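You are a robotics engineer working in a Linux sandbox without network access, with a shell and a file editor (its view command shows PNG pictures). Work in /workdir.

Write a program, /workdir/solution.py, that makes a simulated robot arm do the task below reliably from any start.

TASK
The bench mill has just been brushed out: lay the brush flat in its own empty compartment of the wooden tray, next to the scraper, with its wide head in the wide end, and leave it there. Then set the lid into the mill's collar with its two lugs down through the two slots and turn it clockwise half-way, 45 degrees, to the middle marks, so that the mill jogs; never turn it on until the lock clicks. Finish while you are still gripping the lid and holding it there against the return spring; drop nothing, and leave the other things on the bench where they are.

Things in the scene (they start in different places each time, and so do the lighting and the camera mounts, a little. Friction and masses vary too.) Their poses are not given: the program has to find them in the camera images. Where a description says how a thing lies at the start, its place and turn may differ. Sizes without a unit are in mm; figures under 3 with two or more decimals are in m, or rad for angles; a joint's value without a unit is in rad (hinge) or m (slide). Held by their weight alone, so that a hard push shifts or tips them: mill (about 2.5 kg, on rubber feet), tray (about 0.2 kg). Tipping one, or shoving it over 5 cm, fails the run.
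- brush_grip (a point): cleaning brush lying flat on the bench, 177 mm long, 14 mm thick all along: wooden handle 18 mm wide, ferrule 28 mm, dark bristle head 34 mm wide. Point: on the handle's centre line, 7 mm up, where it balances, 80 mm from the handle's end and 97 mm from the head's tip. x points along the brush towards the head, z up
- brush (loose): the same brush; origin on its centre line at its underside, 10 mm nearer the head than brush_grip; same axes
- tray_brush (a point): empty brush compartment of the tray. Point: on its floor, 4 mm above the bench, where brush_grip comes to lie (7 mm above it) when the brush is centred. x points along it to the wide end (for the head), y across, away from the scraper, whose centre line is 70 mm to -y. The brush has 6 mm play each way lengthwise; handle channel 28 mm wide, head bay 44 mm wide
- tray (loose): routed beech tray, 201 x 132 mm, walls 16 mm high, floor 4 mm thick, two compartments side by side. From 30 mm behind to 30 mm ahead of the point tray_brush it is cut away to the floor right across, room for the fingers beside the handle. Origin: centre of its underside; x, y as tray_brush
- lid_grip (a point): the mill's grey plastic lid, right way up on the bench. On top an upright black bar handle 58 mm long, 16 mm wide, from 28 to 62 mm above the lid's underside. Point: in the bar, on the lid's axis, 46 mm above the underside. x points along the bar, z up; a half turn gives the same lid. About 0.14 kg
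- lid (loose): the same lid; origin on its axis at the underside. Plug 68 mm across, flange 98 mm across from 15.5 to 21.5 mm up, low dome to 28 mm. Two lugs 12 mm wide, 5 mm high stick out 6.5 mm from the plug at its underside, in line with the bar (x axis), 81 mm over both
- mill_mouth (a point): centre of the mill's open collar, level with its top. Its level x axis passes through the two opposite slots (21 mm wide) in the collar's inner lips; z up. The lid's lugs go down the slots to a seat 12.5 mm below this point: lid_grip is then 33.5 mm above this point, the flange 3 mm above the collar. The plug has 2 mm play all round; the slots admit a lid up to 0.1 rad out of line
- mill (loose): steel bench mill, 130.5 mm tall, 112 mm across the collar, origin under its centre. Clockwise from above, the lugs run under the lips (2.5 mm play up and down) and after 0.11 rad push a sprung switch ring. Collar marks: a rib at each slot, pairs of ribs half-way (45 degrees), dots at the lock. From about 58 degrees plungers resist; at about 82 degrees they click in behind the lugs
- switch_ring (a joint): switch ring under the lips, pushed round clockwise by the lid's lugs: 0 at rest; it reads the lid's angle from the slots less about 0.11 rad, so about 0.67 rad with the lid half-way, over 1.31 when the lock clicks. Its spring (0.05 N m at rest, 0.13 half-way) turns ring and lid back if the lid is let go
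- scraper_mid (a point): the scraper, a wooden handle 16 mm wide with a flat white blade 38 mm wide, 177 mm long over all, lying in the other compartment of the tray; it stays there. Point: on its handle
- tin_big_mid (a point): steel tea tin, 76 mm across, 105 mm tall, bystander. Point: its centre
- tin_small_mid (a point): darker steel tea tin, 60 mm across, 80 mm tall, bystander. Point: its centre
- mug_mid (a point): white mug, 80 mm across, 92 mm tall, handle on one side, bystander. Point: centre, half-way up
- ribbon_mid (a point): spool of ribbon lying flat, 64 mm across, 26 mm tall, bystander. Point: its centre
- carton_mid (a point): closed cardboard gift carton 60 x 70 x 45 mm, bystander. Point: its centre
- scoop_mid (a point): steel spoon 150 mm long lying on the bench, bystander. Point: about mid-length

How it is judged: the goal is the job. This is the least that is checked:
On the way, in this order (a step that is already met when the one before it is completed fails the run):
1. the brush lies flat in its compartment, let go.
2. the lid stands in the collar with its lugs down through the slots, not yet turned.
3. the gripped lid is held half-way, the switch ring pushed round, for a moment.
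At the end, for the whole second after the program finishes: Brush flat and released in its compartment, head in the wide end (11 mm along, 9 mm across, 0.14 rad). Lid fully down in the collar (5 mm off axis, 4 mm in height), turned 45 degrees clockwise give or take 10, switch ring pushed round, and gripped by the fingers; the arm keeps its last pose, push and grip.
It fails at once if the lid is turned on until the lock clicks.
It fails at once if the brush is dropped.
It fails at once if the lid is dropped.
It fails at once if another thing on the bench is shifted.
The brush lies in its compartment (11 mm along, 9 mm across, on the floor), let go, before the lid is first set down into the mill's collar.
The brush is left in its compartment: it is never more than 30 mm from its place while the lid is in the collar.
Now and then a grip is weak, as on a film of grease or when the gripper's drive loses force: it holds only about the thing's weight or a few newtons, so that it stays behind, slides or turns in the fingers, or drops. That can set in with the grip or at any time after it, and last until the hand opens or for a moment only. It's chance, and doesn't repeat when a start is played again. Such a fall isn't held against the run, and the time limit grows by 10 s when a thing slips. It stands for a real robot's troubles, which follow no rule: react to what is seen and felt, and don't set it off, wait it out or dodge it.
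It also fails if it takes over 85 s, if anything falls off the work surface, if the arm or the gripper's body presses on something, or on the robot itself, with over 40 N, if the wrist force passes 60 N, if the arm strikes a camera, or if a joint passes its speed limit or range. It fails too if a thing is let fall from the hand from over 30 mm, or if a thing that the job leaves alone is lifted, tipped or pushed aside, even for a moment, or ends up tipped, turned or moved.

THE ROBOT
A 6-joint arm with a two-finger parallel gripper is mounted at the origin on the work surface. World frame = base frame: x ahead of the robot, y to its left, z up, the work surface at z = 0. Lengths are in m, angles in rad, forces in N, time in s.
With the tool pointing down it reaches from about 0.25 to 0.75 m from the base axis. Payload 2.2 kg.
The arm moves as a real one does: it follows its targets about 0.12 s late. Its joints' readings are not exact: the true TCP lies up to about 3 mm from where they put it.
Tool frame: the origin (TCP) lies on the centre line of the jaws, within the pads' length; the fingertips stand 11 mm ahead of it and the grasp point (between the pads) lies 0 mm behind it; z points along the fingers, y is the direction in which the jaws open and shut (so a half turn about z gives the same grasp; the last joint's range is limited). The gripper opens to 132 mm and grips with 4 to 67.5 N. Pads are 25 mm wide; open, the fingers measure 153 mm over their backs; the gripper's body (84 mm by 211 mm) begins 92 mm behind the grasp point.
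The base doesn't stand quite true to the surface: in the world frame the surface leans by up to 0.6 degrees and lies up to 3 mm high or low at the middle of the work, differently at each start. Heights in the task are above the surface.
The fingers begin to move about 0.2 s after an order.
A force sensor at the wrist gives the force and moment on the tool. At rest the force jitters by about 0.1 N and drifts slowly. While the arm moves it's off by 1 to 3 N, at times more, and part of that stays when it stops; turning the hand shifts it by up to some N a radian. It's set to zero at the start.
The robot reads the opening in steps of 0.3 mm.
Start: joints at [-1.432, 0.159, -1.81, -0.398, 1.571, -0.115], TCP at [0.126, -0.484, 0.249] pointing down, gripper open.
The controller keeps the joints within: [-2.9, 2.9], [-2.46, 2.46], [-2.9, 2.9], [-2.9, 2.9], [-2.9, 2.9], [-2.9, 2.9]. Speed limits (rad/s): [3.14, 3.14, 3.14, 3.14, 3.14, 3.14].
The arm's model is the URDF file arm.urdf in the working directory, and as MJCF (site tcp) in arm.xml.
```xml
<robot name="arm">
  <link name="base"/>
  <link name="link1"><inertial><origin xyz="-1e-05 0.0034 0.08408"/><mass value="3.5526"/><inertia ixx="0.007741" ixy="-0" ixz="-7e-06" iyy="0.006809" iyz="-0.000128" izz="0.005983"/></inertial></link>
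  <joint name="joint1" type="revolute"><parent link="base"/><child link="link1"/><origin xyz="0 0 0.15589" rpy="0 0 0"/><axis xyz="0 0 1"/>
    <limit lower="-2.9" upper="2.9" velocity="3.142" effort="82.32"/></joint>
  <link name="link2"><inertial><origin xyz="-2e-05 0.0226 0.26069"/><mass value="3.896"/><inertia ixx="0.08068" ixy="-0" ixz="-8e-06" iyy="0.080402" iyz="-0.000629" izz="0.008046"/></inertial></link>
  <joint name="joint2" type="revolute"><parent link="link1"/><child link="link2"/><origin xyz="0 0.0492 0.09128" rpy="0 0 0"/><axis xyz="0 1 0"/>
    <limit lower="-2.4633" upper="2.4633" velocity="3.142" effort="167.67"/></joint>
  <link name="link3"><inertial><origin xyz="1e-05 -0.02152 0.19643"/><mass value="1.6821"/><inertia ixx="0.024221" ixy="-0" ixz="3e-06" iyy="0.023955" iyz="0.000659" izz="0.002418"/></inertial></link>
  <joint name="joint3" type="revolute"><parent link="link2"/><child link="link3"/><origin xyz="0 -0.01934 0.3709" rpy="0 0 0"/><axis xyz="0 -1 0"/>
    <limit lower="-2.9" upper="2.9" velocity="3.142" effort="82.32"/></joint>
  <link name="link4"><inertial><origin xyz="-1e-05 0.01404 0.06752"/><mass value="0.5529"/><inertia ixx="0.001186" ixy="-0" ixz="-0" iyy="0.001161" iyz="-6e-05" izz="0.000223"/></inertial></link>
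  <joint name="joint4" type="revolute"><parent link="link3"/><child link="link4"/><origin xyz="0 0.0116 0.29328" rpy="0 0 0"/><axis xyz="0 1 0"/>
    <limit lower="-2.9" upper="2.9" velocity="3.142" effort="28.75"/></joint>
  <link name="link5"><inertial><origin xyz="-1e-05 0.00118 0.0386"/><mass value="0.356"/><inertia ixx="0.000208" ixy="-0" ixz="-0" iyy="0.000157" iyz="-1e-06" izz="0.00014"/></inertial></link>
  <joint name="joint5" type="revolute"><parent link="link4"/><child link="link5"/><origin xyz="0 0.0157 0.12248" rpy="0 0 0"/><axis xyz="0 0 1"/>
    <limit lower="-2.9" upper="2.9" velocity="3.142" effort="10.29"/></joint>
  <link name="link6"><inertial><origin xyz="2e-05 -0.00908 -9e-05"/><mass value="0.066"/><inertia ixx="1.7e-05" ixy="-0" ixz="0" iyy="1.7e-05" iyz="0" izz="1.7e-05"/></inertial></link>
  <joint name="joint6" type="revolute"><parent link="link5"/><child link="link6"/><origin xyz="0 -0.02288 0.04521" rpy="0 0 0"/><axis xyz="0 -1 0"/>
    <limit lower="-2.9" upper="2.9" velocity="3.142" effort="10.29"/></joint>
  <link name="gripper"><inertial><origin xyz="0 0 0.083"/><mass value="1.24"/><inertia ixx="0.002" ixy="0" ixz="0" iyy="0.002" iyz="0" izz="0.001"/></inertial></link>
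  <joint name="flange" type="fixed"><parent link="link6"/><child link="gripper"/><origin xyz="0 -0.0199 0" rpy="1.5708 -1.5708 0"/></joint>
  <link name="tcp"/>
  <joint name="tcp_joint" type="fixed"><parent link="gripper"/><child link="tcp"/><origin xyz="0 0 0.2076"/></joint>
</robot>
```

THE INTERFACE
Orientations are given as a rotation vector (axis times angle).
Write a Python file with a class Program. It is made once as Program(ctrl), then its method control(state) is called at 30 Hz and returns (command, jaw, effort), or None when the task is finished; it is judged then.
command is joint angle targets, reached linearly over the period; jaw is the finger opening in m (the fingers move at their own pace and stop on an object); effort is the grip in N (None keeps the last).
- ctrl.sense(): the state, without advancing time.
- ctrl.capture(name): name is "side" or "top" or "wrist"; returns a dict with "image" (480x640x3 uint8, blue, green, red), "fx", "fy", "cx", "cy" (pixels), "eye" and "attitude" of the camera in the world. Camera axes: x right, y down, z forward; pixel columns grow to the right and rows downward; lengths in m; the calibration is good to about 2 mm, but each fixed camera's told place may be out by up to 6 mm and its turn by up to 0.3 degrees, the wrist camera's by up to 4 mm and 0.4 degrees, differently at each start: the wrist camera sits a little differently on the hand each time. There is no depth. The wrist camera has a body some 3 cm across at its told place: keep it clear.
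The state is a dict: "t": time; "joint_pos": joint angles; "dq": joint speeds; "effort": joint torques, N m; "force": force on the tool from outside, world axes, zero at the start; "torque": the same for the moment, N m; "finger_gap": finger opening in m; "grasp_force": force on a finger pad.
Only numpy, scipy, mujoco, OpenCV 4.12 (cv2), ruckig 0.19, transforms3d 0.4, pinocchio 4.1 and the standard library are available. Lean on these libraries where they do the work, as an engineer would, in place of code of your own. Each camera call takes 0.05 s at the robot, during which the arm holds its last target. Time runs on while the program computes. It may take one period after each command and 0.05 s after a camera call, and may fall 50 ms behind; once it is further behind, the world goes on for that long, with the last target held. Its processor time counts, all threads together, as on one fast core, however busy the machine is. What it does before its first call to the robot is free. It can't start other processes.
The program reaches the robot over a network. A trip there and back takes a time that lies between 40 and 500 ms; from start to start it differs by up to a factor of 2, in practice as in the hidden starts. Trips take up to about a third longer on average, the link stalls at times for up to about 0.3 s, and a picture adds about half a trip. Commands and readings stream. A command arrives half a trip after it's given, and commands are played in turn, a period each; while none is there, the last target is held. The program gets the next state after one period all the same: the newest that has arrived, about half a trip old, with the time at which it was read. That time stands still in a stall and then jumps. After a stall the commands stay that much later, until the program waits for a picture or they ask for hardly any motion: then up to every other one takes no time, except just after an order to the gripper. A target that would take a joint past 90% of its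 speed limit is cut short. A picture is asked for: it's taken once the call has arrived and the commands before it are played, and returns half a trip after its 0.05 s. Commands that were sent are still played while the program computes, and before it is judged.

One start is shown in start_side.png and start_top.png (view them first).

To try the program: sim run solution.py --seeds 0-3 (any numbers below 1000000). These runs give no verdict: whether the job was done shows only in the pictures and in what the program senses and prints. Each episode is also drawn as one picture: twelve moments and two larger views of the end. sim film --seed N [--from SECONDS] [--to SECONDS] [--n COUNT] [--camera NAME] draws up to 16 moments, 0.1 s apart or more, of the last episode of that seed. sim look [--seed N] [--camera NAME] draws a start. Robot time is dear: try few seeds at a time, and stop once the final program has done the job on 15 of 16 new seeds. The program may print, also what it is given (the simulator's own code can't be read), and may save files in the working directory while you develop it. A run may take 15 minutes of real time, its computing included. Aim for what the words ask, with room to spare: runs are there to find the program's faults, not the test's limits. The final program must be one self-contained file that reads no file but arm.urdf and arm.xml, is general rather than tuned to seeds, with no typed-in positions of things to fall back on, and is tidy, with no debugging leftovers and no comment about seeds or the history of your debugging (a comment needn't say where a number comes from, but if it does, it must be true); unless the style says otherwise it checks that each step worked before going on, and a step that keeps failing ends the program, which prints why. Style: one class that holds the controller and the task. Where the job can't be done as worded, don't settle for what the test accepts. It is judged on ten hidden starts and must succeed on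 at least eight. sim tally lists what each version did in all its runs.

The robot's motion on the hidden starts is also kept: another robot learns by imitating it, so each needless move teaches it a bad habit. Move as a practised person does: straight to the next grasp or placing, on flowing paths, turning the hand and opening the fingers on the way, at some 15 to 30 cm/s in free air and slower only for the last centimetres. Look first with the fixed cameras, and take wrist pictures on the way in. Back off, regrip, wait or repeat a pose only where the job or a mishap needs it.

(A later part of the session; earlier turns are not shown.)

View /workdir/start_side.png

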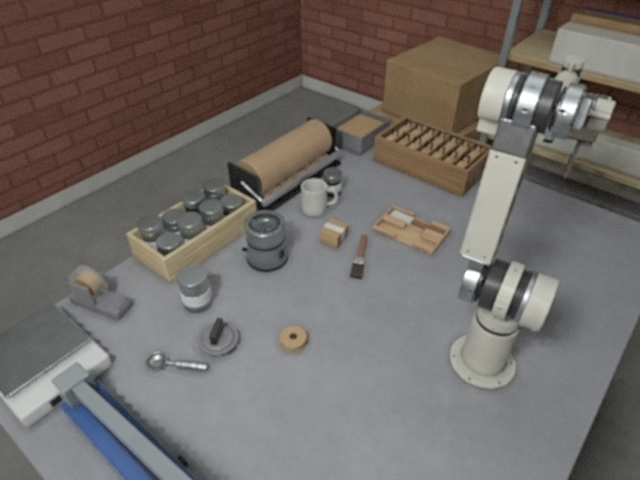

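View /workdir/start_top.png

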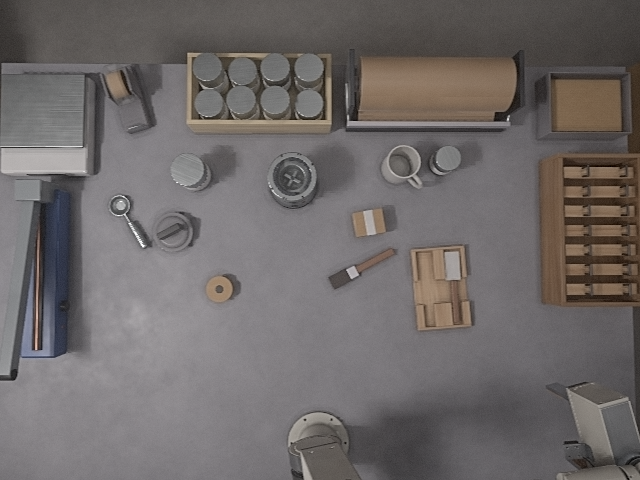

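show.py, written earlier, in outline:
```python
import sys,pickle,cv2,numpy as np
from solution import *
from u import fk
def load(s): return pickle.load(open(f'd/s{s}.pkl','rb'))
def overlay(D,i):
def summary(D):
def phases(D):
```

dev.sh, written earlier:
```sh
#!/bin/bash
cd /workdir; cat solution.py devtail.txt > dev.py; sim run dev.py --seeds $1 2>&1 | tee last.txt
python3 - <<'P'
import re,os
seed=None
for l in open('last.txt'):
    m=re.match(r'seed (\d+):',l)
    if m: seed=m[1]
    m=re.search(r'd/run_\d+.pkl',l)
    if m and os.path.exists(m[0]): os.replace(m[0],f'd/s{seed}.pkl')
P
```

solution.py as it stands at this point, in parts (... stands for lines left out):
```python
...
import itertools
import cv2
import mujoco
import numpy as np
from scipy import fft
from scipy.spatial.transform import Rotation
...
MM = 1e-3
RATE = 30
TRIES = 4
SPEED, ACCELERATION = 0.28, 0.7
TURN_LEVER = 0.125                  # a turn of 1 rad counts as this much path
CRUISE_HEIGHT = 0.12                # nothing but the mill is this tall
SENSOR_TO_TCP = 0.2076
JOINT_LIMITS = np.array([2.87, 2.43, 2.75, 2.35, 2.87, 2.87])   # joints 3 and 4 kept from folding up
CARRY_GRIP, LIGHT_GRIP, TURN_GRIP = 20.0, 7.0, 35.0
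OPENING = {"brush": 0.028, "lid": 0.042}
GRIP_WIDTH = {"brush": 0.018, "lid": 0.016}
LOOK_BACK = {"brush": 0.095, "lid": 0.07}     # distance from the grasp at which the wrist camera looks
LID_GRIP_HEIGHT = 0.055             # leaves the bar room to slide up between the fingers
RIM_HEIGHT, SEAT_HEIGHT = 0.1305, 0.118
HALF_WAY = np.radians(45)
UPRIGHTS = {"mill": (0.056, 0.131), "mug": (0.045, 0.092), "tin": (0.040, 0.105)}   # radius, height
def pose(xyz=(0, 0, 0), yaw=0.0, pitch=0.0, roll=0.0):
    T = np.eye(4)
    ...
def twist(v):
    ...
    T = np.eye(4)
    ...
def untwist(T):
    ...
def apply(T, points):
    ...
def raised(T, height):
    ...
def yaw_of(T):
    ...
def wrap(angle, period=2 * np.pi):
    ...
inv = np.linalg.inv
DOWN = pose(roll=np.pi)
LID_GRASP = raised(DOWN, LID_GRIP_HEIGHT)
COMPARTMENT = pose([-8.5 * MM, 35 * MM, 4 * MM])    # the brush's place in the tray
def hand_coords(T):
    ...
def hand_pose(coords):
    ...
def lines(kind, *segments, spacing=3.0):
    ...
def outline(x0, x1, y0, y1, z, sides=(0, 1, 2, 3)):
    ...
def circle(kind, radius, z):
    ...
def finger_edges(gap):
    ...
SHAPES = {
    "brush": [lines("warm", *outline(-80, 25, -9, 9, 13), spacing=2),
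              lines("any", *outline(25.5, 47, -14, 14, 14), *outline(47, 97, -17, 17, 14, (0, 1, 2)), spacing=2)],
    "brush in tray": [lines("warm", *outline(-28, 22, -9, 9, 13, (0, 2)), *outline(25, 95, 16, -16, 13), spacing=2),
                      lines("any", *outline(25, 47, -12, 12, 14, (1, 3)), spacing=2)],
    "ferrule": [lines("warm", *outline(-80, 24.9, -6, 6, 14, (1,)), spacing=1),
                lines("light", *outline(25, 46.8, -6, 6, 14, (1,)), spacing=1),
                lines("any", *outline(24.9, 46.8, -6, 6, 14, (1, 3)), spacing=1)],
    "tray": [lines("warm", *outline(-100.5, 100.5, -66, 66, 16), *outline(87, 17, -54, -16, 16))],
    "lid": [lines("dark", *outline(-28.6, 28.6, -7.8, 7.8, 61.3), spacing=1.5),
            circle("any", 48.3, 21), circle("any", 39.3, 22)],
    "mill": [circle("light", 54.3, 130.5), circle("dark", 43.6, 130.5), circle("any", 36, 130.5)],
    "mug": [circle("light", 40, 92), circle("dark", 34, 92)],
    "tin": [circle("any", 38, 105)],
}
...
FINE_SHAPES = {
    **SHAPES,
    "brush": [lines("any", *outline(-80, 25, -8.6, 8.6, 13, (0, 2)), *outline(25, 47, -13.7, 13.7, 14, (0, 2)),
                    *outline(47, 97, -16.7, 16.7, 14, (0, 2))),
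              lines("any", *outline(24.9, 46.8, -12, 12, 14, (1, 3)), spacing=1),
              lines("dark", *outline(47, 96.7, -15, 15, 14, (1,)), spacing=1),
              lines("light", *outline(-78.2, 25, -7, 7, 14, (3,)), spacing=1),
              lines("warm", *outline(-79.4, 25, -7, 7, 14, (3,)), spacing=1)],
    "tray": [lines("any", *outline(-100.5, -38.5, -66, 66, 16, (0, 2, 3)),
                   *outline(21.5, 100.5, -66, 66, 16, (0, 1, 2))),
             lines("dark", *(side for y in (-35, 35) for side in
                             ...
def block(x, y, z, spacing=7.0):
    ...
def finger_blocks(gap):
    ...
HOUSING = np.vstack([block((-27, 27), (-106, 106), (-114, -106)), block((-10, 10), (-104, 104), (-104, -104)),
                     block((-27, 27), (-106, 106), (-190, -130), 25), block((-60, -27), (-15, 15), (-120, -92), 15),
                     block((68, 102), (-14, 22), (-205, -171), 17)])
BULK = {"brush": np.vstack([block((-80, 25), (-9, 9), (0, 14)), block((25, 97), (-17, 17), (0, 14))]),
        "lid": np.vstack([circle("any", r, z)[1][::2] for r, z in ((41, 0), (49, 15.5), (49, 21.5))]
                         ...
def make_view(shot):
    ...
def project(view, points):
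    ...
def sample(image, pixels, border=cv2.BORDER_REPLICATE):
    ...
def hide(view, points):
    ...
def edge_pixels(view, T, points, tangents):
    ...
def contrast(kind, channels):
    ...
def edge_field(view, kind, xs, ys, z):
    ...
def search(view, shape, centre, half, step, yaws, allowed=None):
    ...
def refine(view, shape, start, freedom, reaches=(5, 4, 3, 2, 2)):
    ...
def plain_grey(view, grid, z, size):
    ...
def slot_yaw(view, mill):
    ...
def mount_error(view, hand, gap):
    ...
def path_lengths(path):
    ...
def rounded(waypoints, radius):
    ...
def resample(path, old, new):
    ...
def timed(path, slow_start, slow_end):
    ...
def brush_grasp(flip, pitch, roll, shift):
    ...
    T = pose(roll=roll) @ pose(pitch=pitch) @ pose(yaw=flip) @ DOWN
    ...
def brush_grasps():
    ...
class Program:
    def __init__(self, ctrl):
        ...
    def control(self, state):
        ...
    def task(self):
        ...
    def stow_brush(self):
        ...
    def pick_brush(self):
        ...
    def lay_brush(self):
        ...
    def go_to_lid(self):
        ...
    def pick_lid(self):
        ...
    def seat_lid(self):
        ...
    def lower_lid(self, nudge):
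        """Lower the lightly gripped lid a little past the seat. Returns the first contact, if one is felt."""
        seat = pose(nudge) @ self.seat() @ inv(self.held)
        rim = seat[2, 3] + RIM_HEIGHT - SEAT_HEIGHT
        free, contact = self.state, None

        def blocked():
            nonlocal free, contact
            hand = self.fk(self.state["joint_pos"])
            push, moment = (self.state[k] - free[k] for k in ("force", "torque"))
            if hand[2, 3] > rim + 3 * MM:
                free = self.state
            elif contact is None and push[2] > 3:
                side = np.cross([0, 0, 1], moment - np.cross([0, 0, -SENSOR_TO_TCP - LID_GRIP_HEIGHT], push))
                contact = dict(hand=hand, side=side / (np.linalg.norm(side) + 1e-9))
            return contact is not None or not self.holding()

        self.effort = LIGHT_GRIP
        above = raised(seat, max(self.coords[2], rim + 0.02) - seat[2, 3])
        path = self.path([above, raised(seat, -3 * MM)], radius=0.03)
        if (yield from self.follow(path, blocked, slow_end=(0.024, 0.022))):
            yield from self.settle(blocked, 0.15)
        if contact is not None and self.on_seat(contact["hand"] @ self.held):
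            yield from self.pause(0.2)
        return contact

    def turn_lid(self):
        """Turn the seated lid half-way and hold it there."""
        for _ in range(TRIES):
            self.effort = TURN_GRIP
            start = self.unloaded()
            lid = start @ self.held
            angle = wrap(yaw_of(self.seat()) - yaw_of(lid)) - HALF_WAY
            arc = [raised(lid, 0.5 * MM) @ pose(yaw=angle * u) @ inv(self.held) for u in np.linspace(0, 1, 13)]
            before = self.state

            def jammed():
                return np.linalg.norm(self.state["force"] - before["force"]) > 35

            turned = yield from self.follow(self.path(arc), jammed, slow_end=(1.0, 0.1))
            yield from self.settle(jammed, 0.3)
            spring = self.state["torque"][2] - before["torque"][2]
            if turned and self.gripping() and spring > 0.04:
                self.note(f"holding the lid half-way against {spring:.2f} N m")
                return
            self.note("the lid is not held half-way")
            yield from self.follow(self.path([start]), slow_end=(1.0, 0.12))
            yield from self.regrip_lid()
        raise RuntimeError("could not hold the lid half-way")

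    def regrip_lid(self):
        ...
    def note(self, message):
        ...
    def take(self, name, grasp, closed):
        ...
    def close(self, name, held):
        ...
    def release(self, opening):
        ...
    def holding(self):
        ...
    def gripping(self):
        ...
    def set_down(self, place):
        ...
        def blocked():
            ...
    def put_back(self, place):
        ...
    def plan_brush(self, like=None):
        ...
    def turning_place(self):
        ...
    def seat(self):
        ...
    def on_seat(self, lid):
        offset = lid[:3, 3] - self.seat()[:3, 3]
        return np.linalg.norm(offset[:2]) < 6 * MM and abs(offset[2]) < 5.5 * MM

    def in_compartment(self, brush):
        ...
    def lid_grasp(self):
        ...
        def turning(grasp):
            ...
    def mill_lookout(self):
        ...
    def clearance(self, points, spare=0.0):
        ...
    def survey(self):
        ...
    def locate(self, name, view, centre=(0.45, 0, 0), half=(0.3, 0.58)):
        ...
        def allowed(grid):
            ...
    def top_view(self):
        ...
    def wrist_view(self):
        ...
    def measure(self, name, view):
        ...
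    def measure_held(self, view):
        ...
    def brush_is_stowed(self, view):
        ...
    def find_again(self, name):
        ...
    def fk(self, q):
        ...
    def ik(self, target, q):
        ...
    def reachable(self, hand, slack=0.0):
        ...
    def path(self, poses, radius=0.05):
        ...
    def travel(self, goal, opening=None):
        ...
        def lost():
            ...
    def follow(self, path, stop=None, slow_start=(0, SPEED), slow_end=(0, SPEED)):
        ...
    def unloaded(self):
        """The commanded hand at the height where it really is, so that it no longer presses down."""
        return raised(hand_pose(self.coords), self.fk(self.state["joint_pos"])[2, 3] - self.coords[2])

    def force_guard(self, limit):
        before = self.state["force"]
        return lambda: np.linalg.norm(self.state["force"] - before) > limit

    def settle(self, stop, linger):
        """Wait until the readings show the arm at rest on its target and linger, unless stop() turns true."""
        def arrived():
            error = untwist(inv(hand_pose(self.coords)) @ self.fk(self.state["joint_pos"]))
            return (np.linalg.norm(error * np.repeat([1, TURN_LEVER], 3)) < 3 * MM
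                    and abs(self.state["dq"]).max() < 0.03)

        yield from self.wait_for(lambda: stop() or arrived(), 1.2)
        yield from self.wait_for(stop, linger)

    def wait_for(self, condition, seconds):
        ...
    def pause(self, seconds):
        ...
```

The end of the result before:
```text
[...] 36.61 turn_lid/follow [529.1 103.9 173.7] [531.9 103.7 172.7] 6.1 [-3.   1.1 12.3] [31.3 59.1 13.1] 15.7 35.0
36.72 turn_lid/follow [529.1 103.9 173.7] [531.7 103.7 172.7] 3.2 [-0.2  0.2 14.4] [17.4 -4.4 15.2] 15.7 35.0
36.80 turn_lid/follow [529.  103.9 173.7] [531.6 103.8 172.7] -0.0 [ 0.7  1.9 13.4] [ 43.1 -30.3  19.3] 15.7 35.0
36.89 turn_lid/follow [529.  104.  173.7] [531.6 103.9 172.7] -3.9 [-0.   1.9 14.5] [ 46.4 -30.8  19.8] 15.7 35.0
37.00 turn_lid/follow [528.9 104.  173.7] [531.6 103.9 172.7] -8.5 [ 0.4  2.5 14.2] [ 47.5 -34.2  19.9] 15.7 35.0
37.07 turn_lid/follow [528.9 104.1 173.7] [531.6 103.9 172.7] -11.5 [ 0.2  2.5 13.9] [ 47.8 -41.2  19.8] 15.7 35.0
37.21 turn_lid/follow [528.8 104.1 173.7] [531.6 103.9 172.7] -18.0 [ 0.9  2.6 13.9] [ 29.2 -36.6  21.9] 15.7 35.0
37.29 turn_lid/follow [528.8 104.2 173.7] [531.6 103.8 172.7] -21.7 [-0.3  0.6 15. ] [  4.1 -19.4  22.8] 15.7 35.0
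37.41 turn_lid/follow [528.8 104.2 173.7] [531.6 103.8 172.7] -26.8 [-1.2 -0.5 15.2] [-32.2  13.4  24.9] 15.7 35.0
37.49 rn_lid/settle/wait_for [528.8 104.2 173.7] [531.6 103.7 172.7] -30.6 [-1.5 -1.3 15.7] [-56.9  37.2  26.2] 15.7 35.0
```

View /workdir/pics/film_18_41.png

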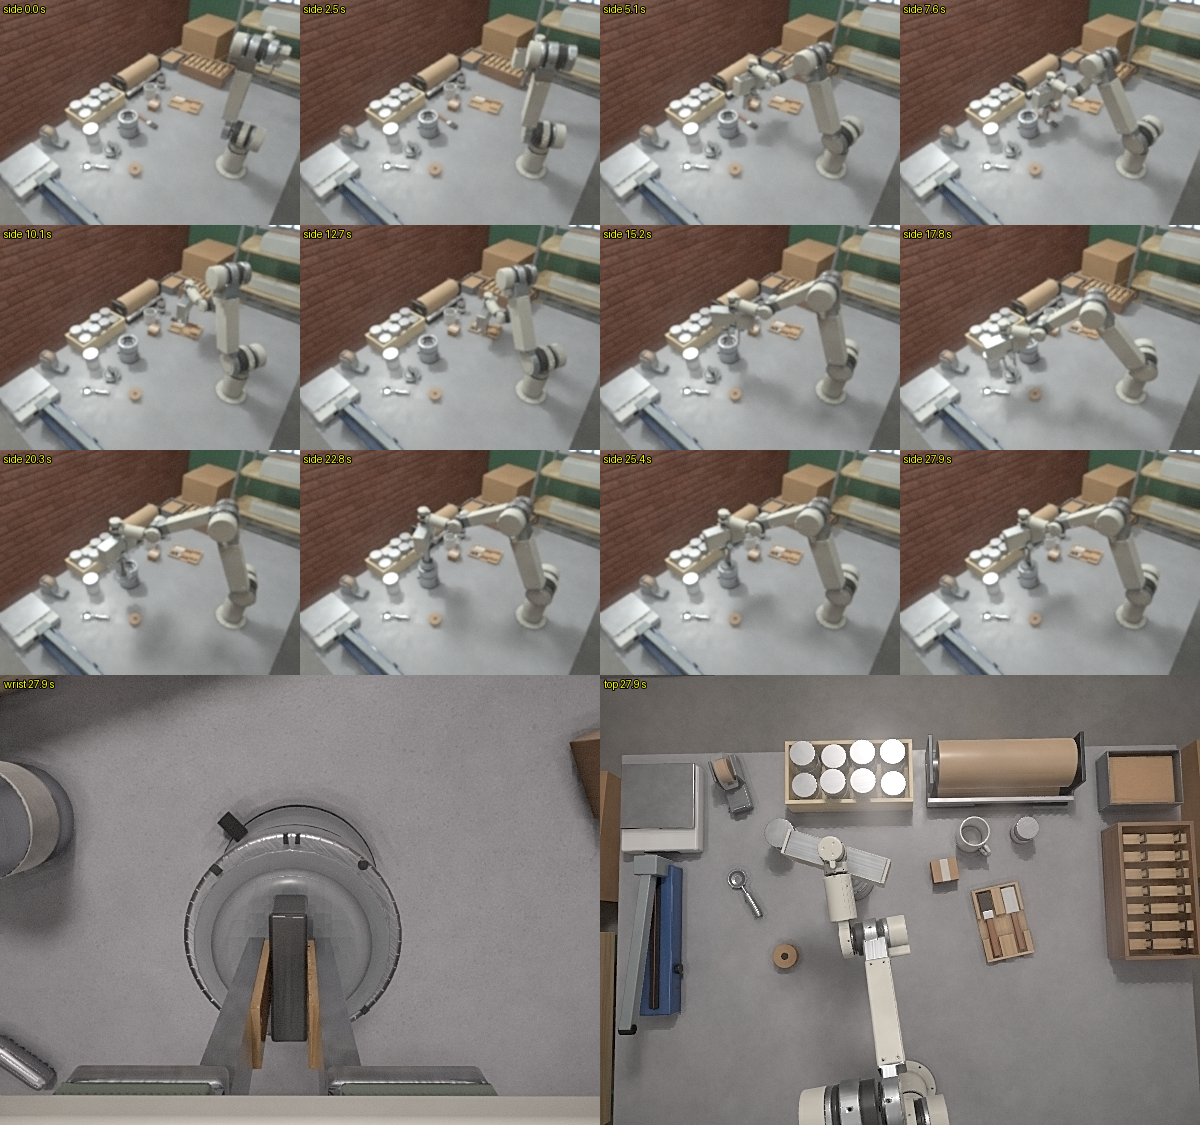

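```bash
cd /workdir && python3 - <<'P'
s=open('solution.py').read()
def rep(a,b):
    global s
    assert s.count(a)==1,a
    s=s.replace(a,b)
rep("abs(offset[2]) < 5.5 * MM","abs(offset[2]) < 7.5 * MM")
rep("self.settle(blocked, 0.15)","self.settle(blocked, 3 * MM, 0.15)")
rep("self.settle(jammed, 0.3)","self.settle(jammed, 6 * MM, 0.5)")
rep("def settle(self, stop, linger):","def settle(self, stop, tolerance, linger):")
rep("np.repeat([1, TURN_LEVER], 3)) < 3 * MM","np.repeat([1, TURN_LEVER], 3)) < tolerance")
open('solution.py','w').write(s)
t=open('devtail.txt').read()
t=t.replace("        s.log.append(dict(","""        w = '/'.join(names[1:])
        for f in FAULTS:
            if f[0] in w or 0 < f[3] - f[1]: f[3] += 1
            if r is not None and 0 < f[3] - f[1] <= f[2]: r = (r[0], 0.026, r[2])
        s.log.append(dict(""")
t=t.replace("import pickle, time","import pickle, time\nFAULTS = [[*f, 0] for f in INJ]")
open('devtail.txt','w').write(t)
d=open('dev.sh').read().replace("cat solution.py devtail.txt > dev.py","(cat solution.py; echo \"INJ = [$2]\"; cat devtail.txt) > dev.py")
open('dev.sh','w').write(d)
P
./dev.sh 60 "('lay_brush/travel',3,15),('seat_lid/travel',3,15),('turn_lid/follow',20,12)"; ./dev.sh 61 "('lay_brush/travel',40,15),('seat_lid/travel',25,15)"; python3 rep.py 60 61
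```

```text
seed 60: ran (45.13 s, 0.76 s of it while the program computed)
  peaks (forces smoothed over 0.04 s; joint_speed as a share of its limit): {'wrist_N': 7.81, 'joint_speed': 0.49}
  printed:
    7.9 s: lost the brush on the way
    25.9 s: lost the lid on the way
    29.1 s: the wrist camera does not see the lid
    31.7 s: the wrist camera does not see the lid
    43.5 s: holding the lid half-way against 0.12 N m
    d/run_4177838.pkl
seed 60 drawn, picture: /workdir/pics/film_19_60.png
1 run
seed 61: ran (53.82 s, 0.76 s of it while the program computed)
  peaks (forces smoothed over 0.04 s; joint_speed as a share of its limit): {'wrist_N': 15.59, 'joint_speed': 0.71}
  printed:
    9.5 s: lost the brush on the way
    28.8 s: lost the lid on the way
    31.9 s: the wrist camera does not see the lid
    38.6 s: no firm grip on the lid
    52.2 s: holding the lid half-way against 0.26 N m
    d/run_4483512.pkl
seed 61 drawn, picture: /workdir/pics/film_20_61.png
1 run
== seed 60 mount [array([ 3. ,  1.7, -0.5]), array([ 3.3,  1.5, -0.5]), array([2.7, 1.5, 2.6]), array([ 3.3,  1.5, -0.5]), array([ 3.2,  1.4, -0.1]), array([ 3.2,  1.4, -0.1]), array([ 3.3,  1.4, -0.4]), array([ 3.4,  1.3, -0.4]), array([ 3.3,  1.5, -0.2]), array([3.2, 1.4, 0.5]), array([ 3.2,  1.4, -0.2])] top [-8.   1.6 -1. ] [(183, 'lost the brush on the way'), (636, 'lost the lid on the way'), (700, 'the wrist camera does not see the lid'), (745, 'the wrist camera does not see the lid')]
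    brush2 z-1.0 f0.81 | brush3 z-1.0 f0.45 | brush4 z-1.2 f0.99 | brush5 z0.1 f0.74 x-1.9 y0.0 | tray5 z-1.9 f0.88 | tray6 z-1.9 f0.95 | lid7 z-0.2 f0.90 | lid8 z-1.9 f0.91 | lid9 z123.8 f0.47 | lid10 z-1.9 f0.39 | lid11 z113.0 f0.47 | lid12 z-1.9 f0.35 | lid13 z-0.1 f0.92 | lid14 z-1.5 f0.80 x-0.6 y0.7 | mill14 z-0.5 f0.87 | stow [0.66] | top [('tray', 0.93), ('mill', 0.84), ('mug', 0.93), ('brush', 0.8), ('lid', 0.78), ('tin', 0.95)]
    pick_brush/travel 3.7s F[ 2  3 -2] | pick_brush/take 2.4s F[-3 -1  2] | lay_brush/travel 1.7s F[-2  1  4] gap17.8-0.5 | find_again 0.4s F[2 0 1] | pick_brush/travel 2.1s F[ 1 -3  0] | pick_brush/take 2.3s F[-1  0 -2] | lay_brush/travel 2.4s F[-1 -1 -3] gap17.8-17.8 | lay_brush/set_down 2.4s F[-2  0 10] | go_to_lid/travel 3.9s F[3 4 0] | pick_lid/take 2.7s F[ 1 -3 -1] | seat_lid/travel 1.5s F[0 0 3] | find_again 0.8s F[-1 -2  1] | go_to_lid/travel 1.8s F[ 3 -2  0] | find_again 0.9s F[-2  1 -1] | go_to_lid/travel 1.7s F[2 0 0] | find_again 0.9s F[-1  0  0] | go_to_lid/travel 2.2s F[-2  4 -2] | pick_lid/take 2.2s F[-2 -1  2] | seat_lid/travel 1.7s F[-1 -1 -4] | seat_lid/lower_lid 2.9s F[-3  1  8] dev1.2 touch+1.8 | turn_lid 2.2s F[ 6  1 -7] |  0.0s F[0 0 0]
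== seed 61 mount [array([-1.8, -2.5, -0.4]), array([-1.4, -2.6, -0.2]), array([-2. , -2.7,  0.7]), array([-1.5, -2.6, -0.1]), array([-1.7, -2.7,  0.9]), array([-1.6, -2.7,  0.9]), array([-1.6, -2.6, -0.1]), array([-1.6, -2.7,  0. ]), array([-1.5, -2.8,  0.4]), array([-1.3, -2.8, -0.2]), array([-1.5, -2.7, -0. ])] top [-2.4  2.6 -4. ] [(240, 'lost the brush on the way'), (747, 'lost the lid on the way'), (813, 'the wrist camera does not see the lid'), (987, 'no firm grip on the lid')]
    brush2 z-4.0 f1.00 | brush3 z-4.0 f0.53 | brush4 z-3.9 f0.95 | brush5 z0.0 f0.80 x0.0 y0.2 | tray5 z-5.6 f0.98 | tray6 z-5.6 f1.00 | lid7 z-3.8 f0.87 | lid8 z-5.6 f0.16 | lid9 z138.6 f0.47 | lid10 z-5.6 f0.14 | lid11 z112.9 f0.51 | lid12 z-5.6 f0.19 | lid13 z-5.6 f0.56 | lid14 z-2.8 f0.85 | lid15 z-0.9 f0.60 x-1.6 y0.1 | mill15 z-3.2 f0.78 | stow [0.69] | top [('tray', 0.94), ('mill', 0.89), ('mug', 0.97), ('brush', 0.79), ('lid', 0.62), ('tin', 0.98)]
    pick_brush/travel 4.5s F[-2  1 -3] | pick_brush/take 2.2s F[-2 -2 -2] | lay_brush/travel 2.8s F[ 4 -1 -2] gap17.8-0.5 | find_again 0.4s F[ 0 -2  2] | pick_brush/travel 2.2s F[-2  1  2] | pick_brush/take 2.2s F[ 2 -2  2] | lay_brush/travel 3.1s F[-1 -3 -2] gap18.1-18.1 | lay_brush/set_down 2.2s F[-1  2  6] | go_to_lid/travel 4.2s F[ 2  1 -3] | pick_lid/take 2.6s F[ 0 -2  2] | seat_lid/travel 2.2s F[0 0 4] | find_again 0.8s F[ 0  1 -3] | go_to_lid/travel 1.8s F[ 2 -2 -1] | find_again 0.8s F[ 1 -1 -2] | go_to_lid/travel 2.0s F[-2 -3 -1] | pick_lid/take 4.2s F[-1  1  3] | find_again 1.0s F[-2  0 -2] | go_to_lid/travel 3.2s F[ 2  2 -1] | pick_lid/take 2.0s F[ 1 -2  1] | seat_lid/travel 2.2s F[-3 -1  2] | seat_lid/lower_lid 2.8s F[-4  3 13] dev2.0 touch+5.7 | turn_lid 2.2s F[ 4 -5  2] |  0.0s F[0 0 0]
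```

```bash
cd /workdir && python3 - <<'P'
from show import *
O=[]
for s,r in ((60,range(8,14)),(61,range(8,15))):
    D=load(s)
    print([(k,n,T[:3,3]*1e3,round(float(f),2)) for k,n,T,f in D['search'] if k in r and n=='lid'])
    O+=[overlay(D,i) for i in r]
O+=[0*O[0]]*(-len(O)%4)
cv2.imwrite('m.png',cv2.resize(np.vstack([np.hstack(O[i:i+4]) for i in range(0,len(O),4)]),None,fx=.75,fy=.75,interpolation=cv2.INTER_AREA))
trace(load(60),41,44,3)
P
```

View /workdir/m.png

```text
[(8, 'lid', array([516.4, 207.6,  -1.9]), 0.75), (8, 'lid', array([551.6,  42.8, 117. ]), 0.68), (8, 'lid', array([547.6,  46.8, 129.5]), 0.75), (9, 'lid', array([547.6,  24.3, 129.5]), 0.48), (10, 'lid', array([510.1,  89.3,  -1.9]), 0.39), (10, 'lid', array([551.6,  42.8, 117. ]), 0.6), (10, 'lid', array([549.6,  36.8, 129.5]), 0.59), (11, 'lid', array([554.1,  40.3, 117. ]), 0.5), (12, 'lid', array([514.1, 212.8,  -1.9]), 0.64), (12, 'lid', array([553.6,  36.8, 117. ]), 0.58), (12, 'lid', array([553.6,  38.8, 129.5]), 0.63), (13, 'lid', array([515.5, 209. ,  -1.9]), 0.73)]
[(8, 'lid', array([460.1, -38.4,  -5.6]), 0.41), (8, 'lid', array([568. ,  -3.6, 114. ]), 0.61), (8, 'lid', array([562. ,  -1.6, 126.5]), 0.68), (9, 'lid', array([564.5, -11.6, 126.5]), 0.45), (10, 'lid', array([457. , -49.1,  -5.6]), 0.41), (10, 'lid', array([570. ,  -7.6, 114. ]), 0.65), (10, 'lid', array([564. , -11.6, 126.5]), 0.6), (11, 'lid', array([561.2,  -0.1, 114. ]), 0.5), (12, 'lid', array([466.9,  -4.5,  -5.6]), 0.23), (12, 'lid', array([570. ,  -1.6, 114. ]), 0.55), (12, 'lid', array([574. ,   0.4, 126.5]), 0.5), (13, 'lid', array([507.5, 285. ,  -5.6]), 0.71), (13, 'lid', array([588. ,   0.4, 114. ]), 0.23), (13, 'lid', array([552. , -21.6, 126.5]), 0.23), (14, 'lid', array([517. , 292.1,  -5.6]), 0.66)]
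41.01 er_lid/settle/wait_for [546.8  40.2 171. ] [546.8  40.  173.2] 4.0 [ 0.1  1.8 -2.3] [-2.4 -0.6  2.4] 16.0 7.0
41.11 at_lid/lower_lid/pause [546.8  40.2 171. ] [547.6  39.9 172.8] 4.0 [-1.7  1.4  5.1] [-1.8 57.1  2.3] 16.0 7.0
41.21 at_lid/lower_lid/pause [546.8  40.2 171. ] [548.   39.9 172.8] 4.0 [-2.5  1.7  6.8] [-0.5 69.   2.6] 16.0 7.0
41.31 turn_lid/follow [546.7  40.2 172.3] [548.   39.9 172.8] 4.0 [-2.6  1.5  6.7] [ 0.7 68.3  1.4] 16.0 7.0
41.39 turn_lid/follow [546.7  40.1 173.2] [548.   39.9 172.8] 4.0 [-2.5  1.4  6.8] [ 0.1 68.2  1.6] 16.0 7.0
41.49 turn_lid/follow [546.7  40.1 173.3] [548.   39.9 172.8] 4.0 [-2.6  1.6  6.8] [ 0.8 69.7  2.5] 16.0 7.0
41.61 turn_lid/follow [546.6  40.1 173.3] [548.   39.9 172.8] 4.0 [-2.4  1.2  6.8] [-3.6 67.3  1.5] 15.7 35.0
41.70 turn_lid/follow [546.5  40.  173.3] [548.   39.9 172.8] 3.9 [-1.5  1.6  6.1] [-4.4 48.5  7.4] 15.7 35.0
41.81 turn_lid/follow [546.5  40.  173.3] [548.   39.9 172.8] 1.7 [-0.3  2.2  5.8] [-2.   5.4  8.6] 15.7 35.0
41.90 turn_lid/follow [546.4  40.  173.3] [548.1  40.  172.8] -1.2 [2.1 3.2 5.2] [ 29.3 -11.5  13.9] 15.7 35.0
41.99 turn_lid/follow [546.3  39.9 173.3] [548.1  40.  172.8] -4.5 [1.4 2.7 4. ] [ 28.7 -13.6  15.5] 15.7 35.0
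42.09 turn_lid/follow [546.3  39.9 173.3] [548.1  40.  172.8] -8.8 [1.8 2.  4.6] [ 33.9 -15.7  15.8] 15.7 35.0
42.19 turn_lid/follow [546.2  39.9 173.3] [548.1  40.  172.8] -13.3 [1.3 3.3 4.4] [ 39.3 -18.7  15.1] 15.7 35.0
42.31 turn_lid/follow [546.1  39.9 173.3] [548.1  40.  172.8] -18.6 [1.4 3.7 4.8] [ 37.5 -25.1  18. ] 15.7 35.0
42.38 turn_lid/follow [546.1  39.9 173.3] [548.1  40.  172.8] -22.0 [0.5 2.1 5.4] [ 18.7 -16.6  18.2] 15.7 35.0
42.50 rn_lid/settle/wait_for [546.1  39.9 173.3] [547.8  39.9 172.6] -27.4 [-0.4  1.2  0.3] [-5.1  1.8  2.6] 21.9 0.0
42.59 rn_lid/settle/wait_for [546.1  39.9 173.3] [547.8  40.  172.5] -31.6 [-1.1  2.3  2.3] [40.3 13.9  7.6] 25.5 1.4
42.68 rn_lid/settle/wait_for [546.1  39.9 173.3] [547.8  40.1 172.5] -35.6 [-1.8  2.1  2.2] [47.7 29.2 16.7] 26.1 3.1
42.81 rn_lid/settle/wait_for [546.1  39.9 173.3] [547.8  40.1 172.5] -39.4 [-1.9  2.5  0.8] [36.7 34.  16.2] 26.1 3.2
42.90 rn_lid/settle/wait_for [546.1  39.9 173.3] [547.6  39.9 172.4] -40.4 [ 1.  -0.1 -1. ] [-16.6  -6.5  25.9] 18.6 27.7
42.99 rn_lid/settle/wait_for [546.1  39.9 173.3] [547.4  40.  172.3] -40.8 [1.2 1.1 2.9] [ -3.4 -21.8  18.6] 16.3 33.9
43.10 rn_lid/settle/wait_for [546.1  39.9 173.3] [547.3  40.  172.3] -40.9 [2.5 1.  5.1] [ -2.8 -58.   20. ] 16.3 33.9
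43.19 rn_lid/settle/wait_for [546.1  39.9 173.3] [547.1  40.  172.3] -40.9 [3.8 1.5 2.7] [  8.4 -88.   14.9] 16.3 33.8
43.26 rn_lid/settle/wait_for [546.1  39.9 173.3] [546.7  40.1 172.3] -40.9 [4.1 2.3 1.4] [ 30.1 -99.4  15.7] 16.3 33.8
43.38 rn_lid/settle/wait_for [546.1  39.9 173.3] [546.3  40.1 172.5] -40.9 [ 3.7  2.5 -0.1] [ 41.5 -92.   15.5] 16.3 33.8
43.47 rn_lid/settle/wait_for [546.1  39.9 173.3] [546.2  40.2 172.7] -40.9 [ 3.2  2.5 -0.8] [ 42.2 -83.1  15.4] 16.3 33.8
```

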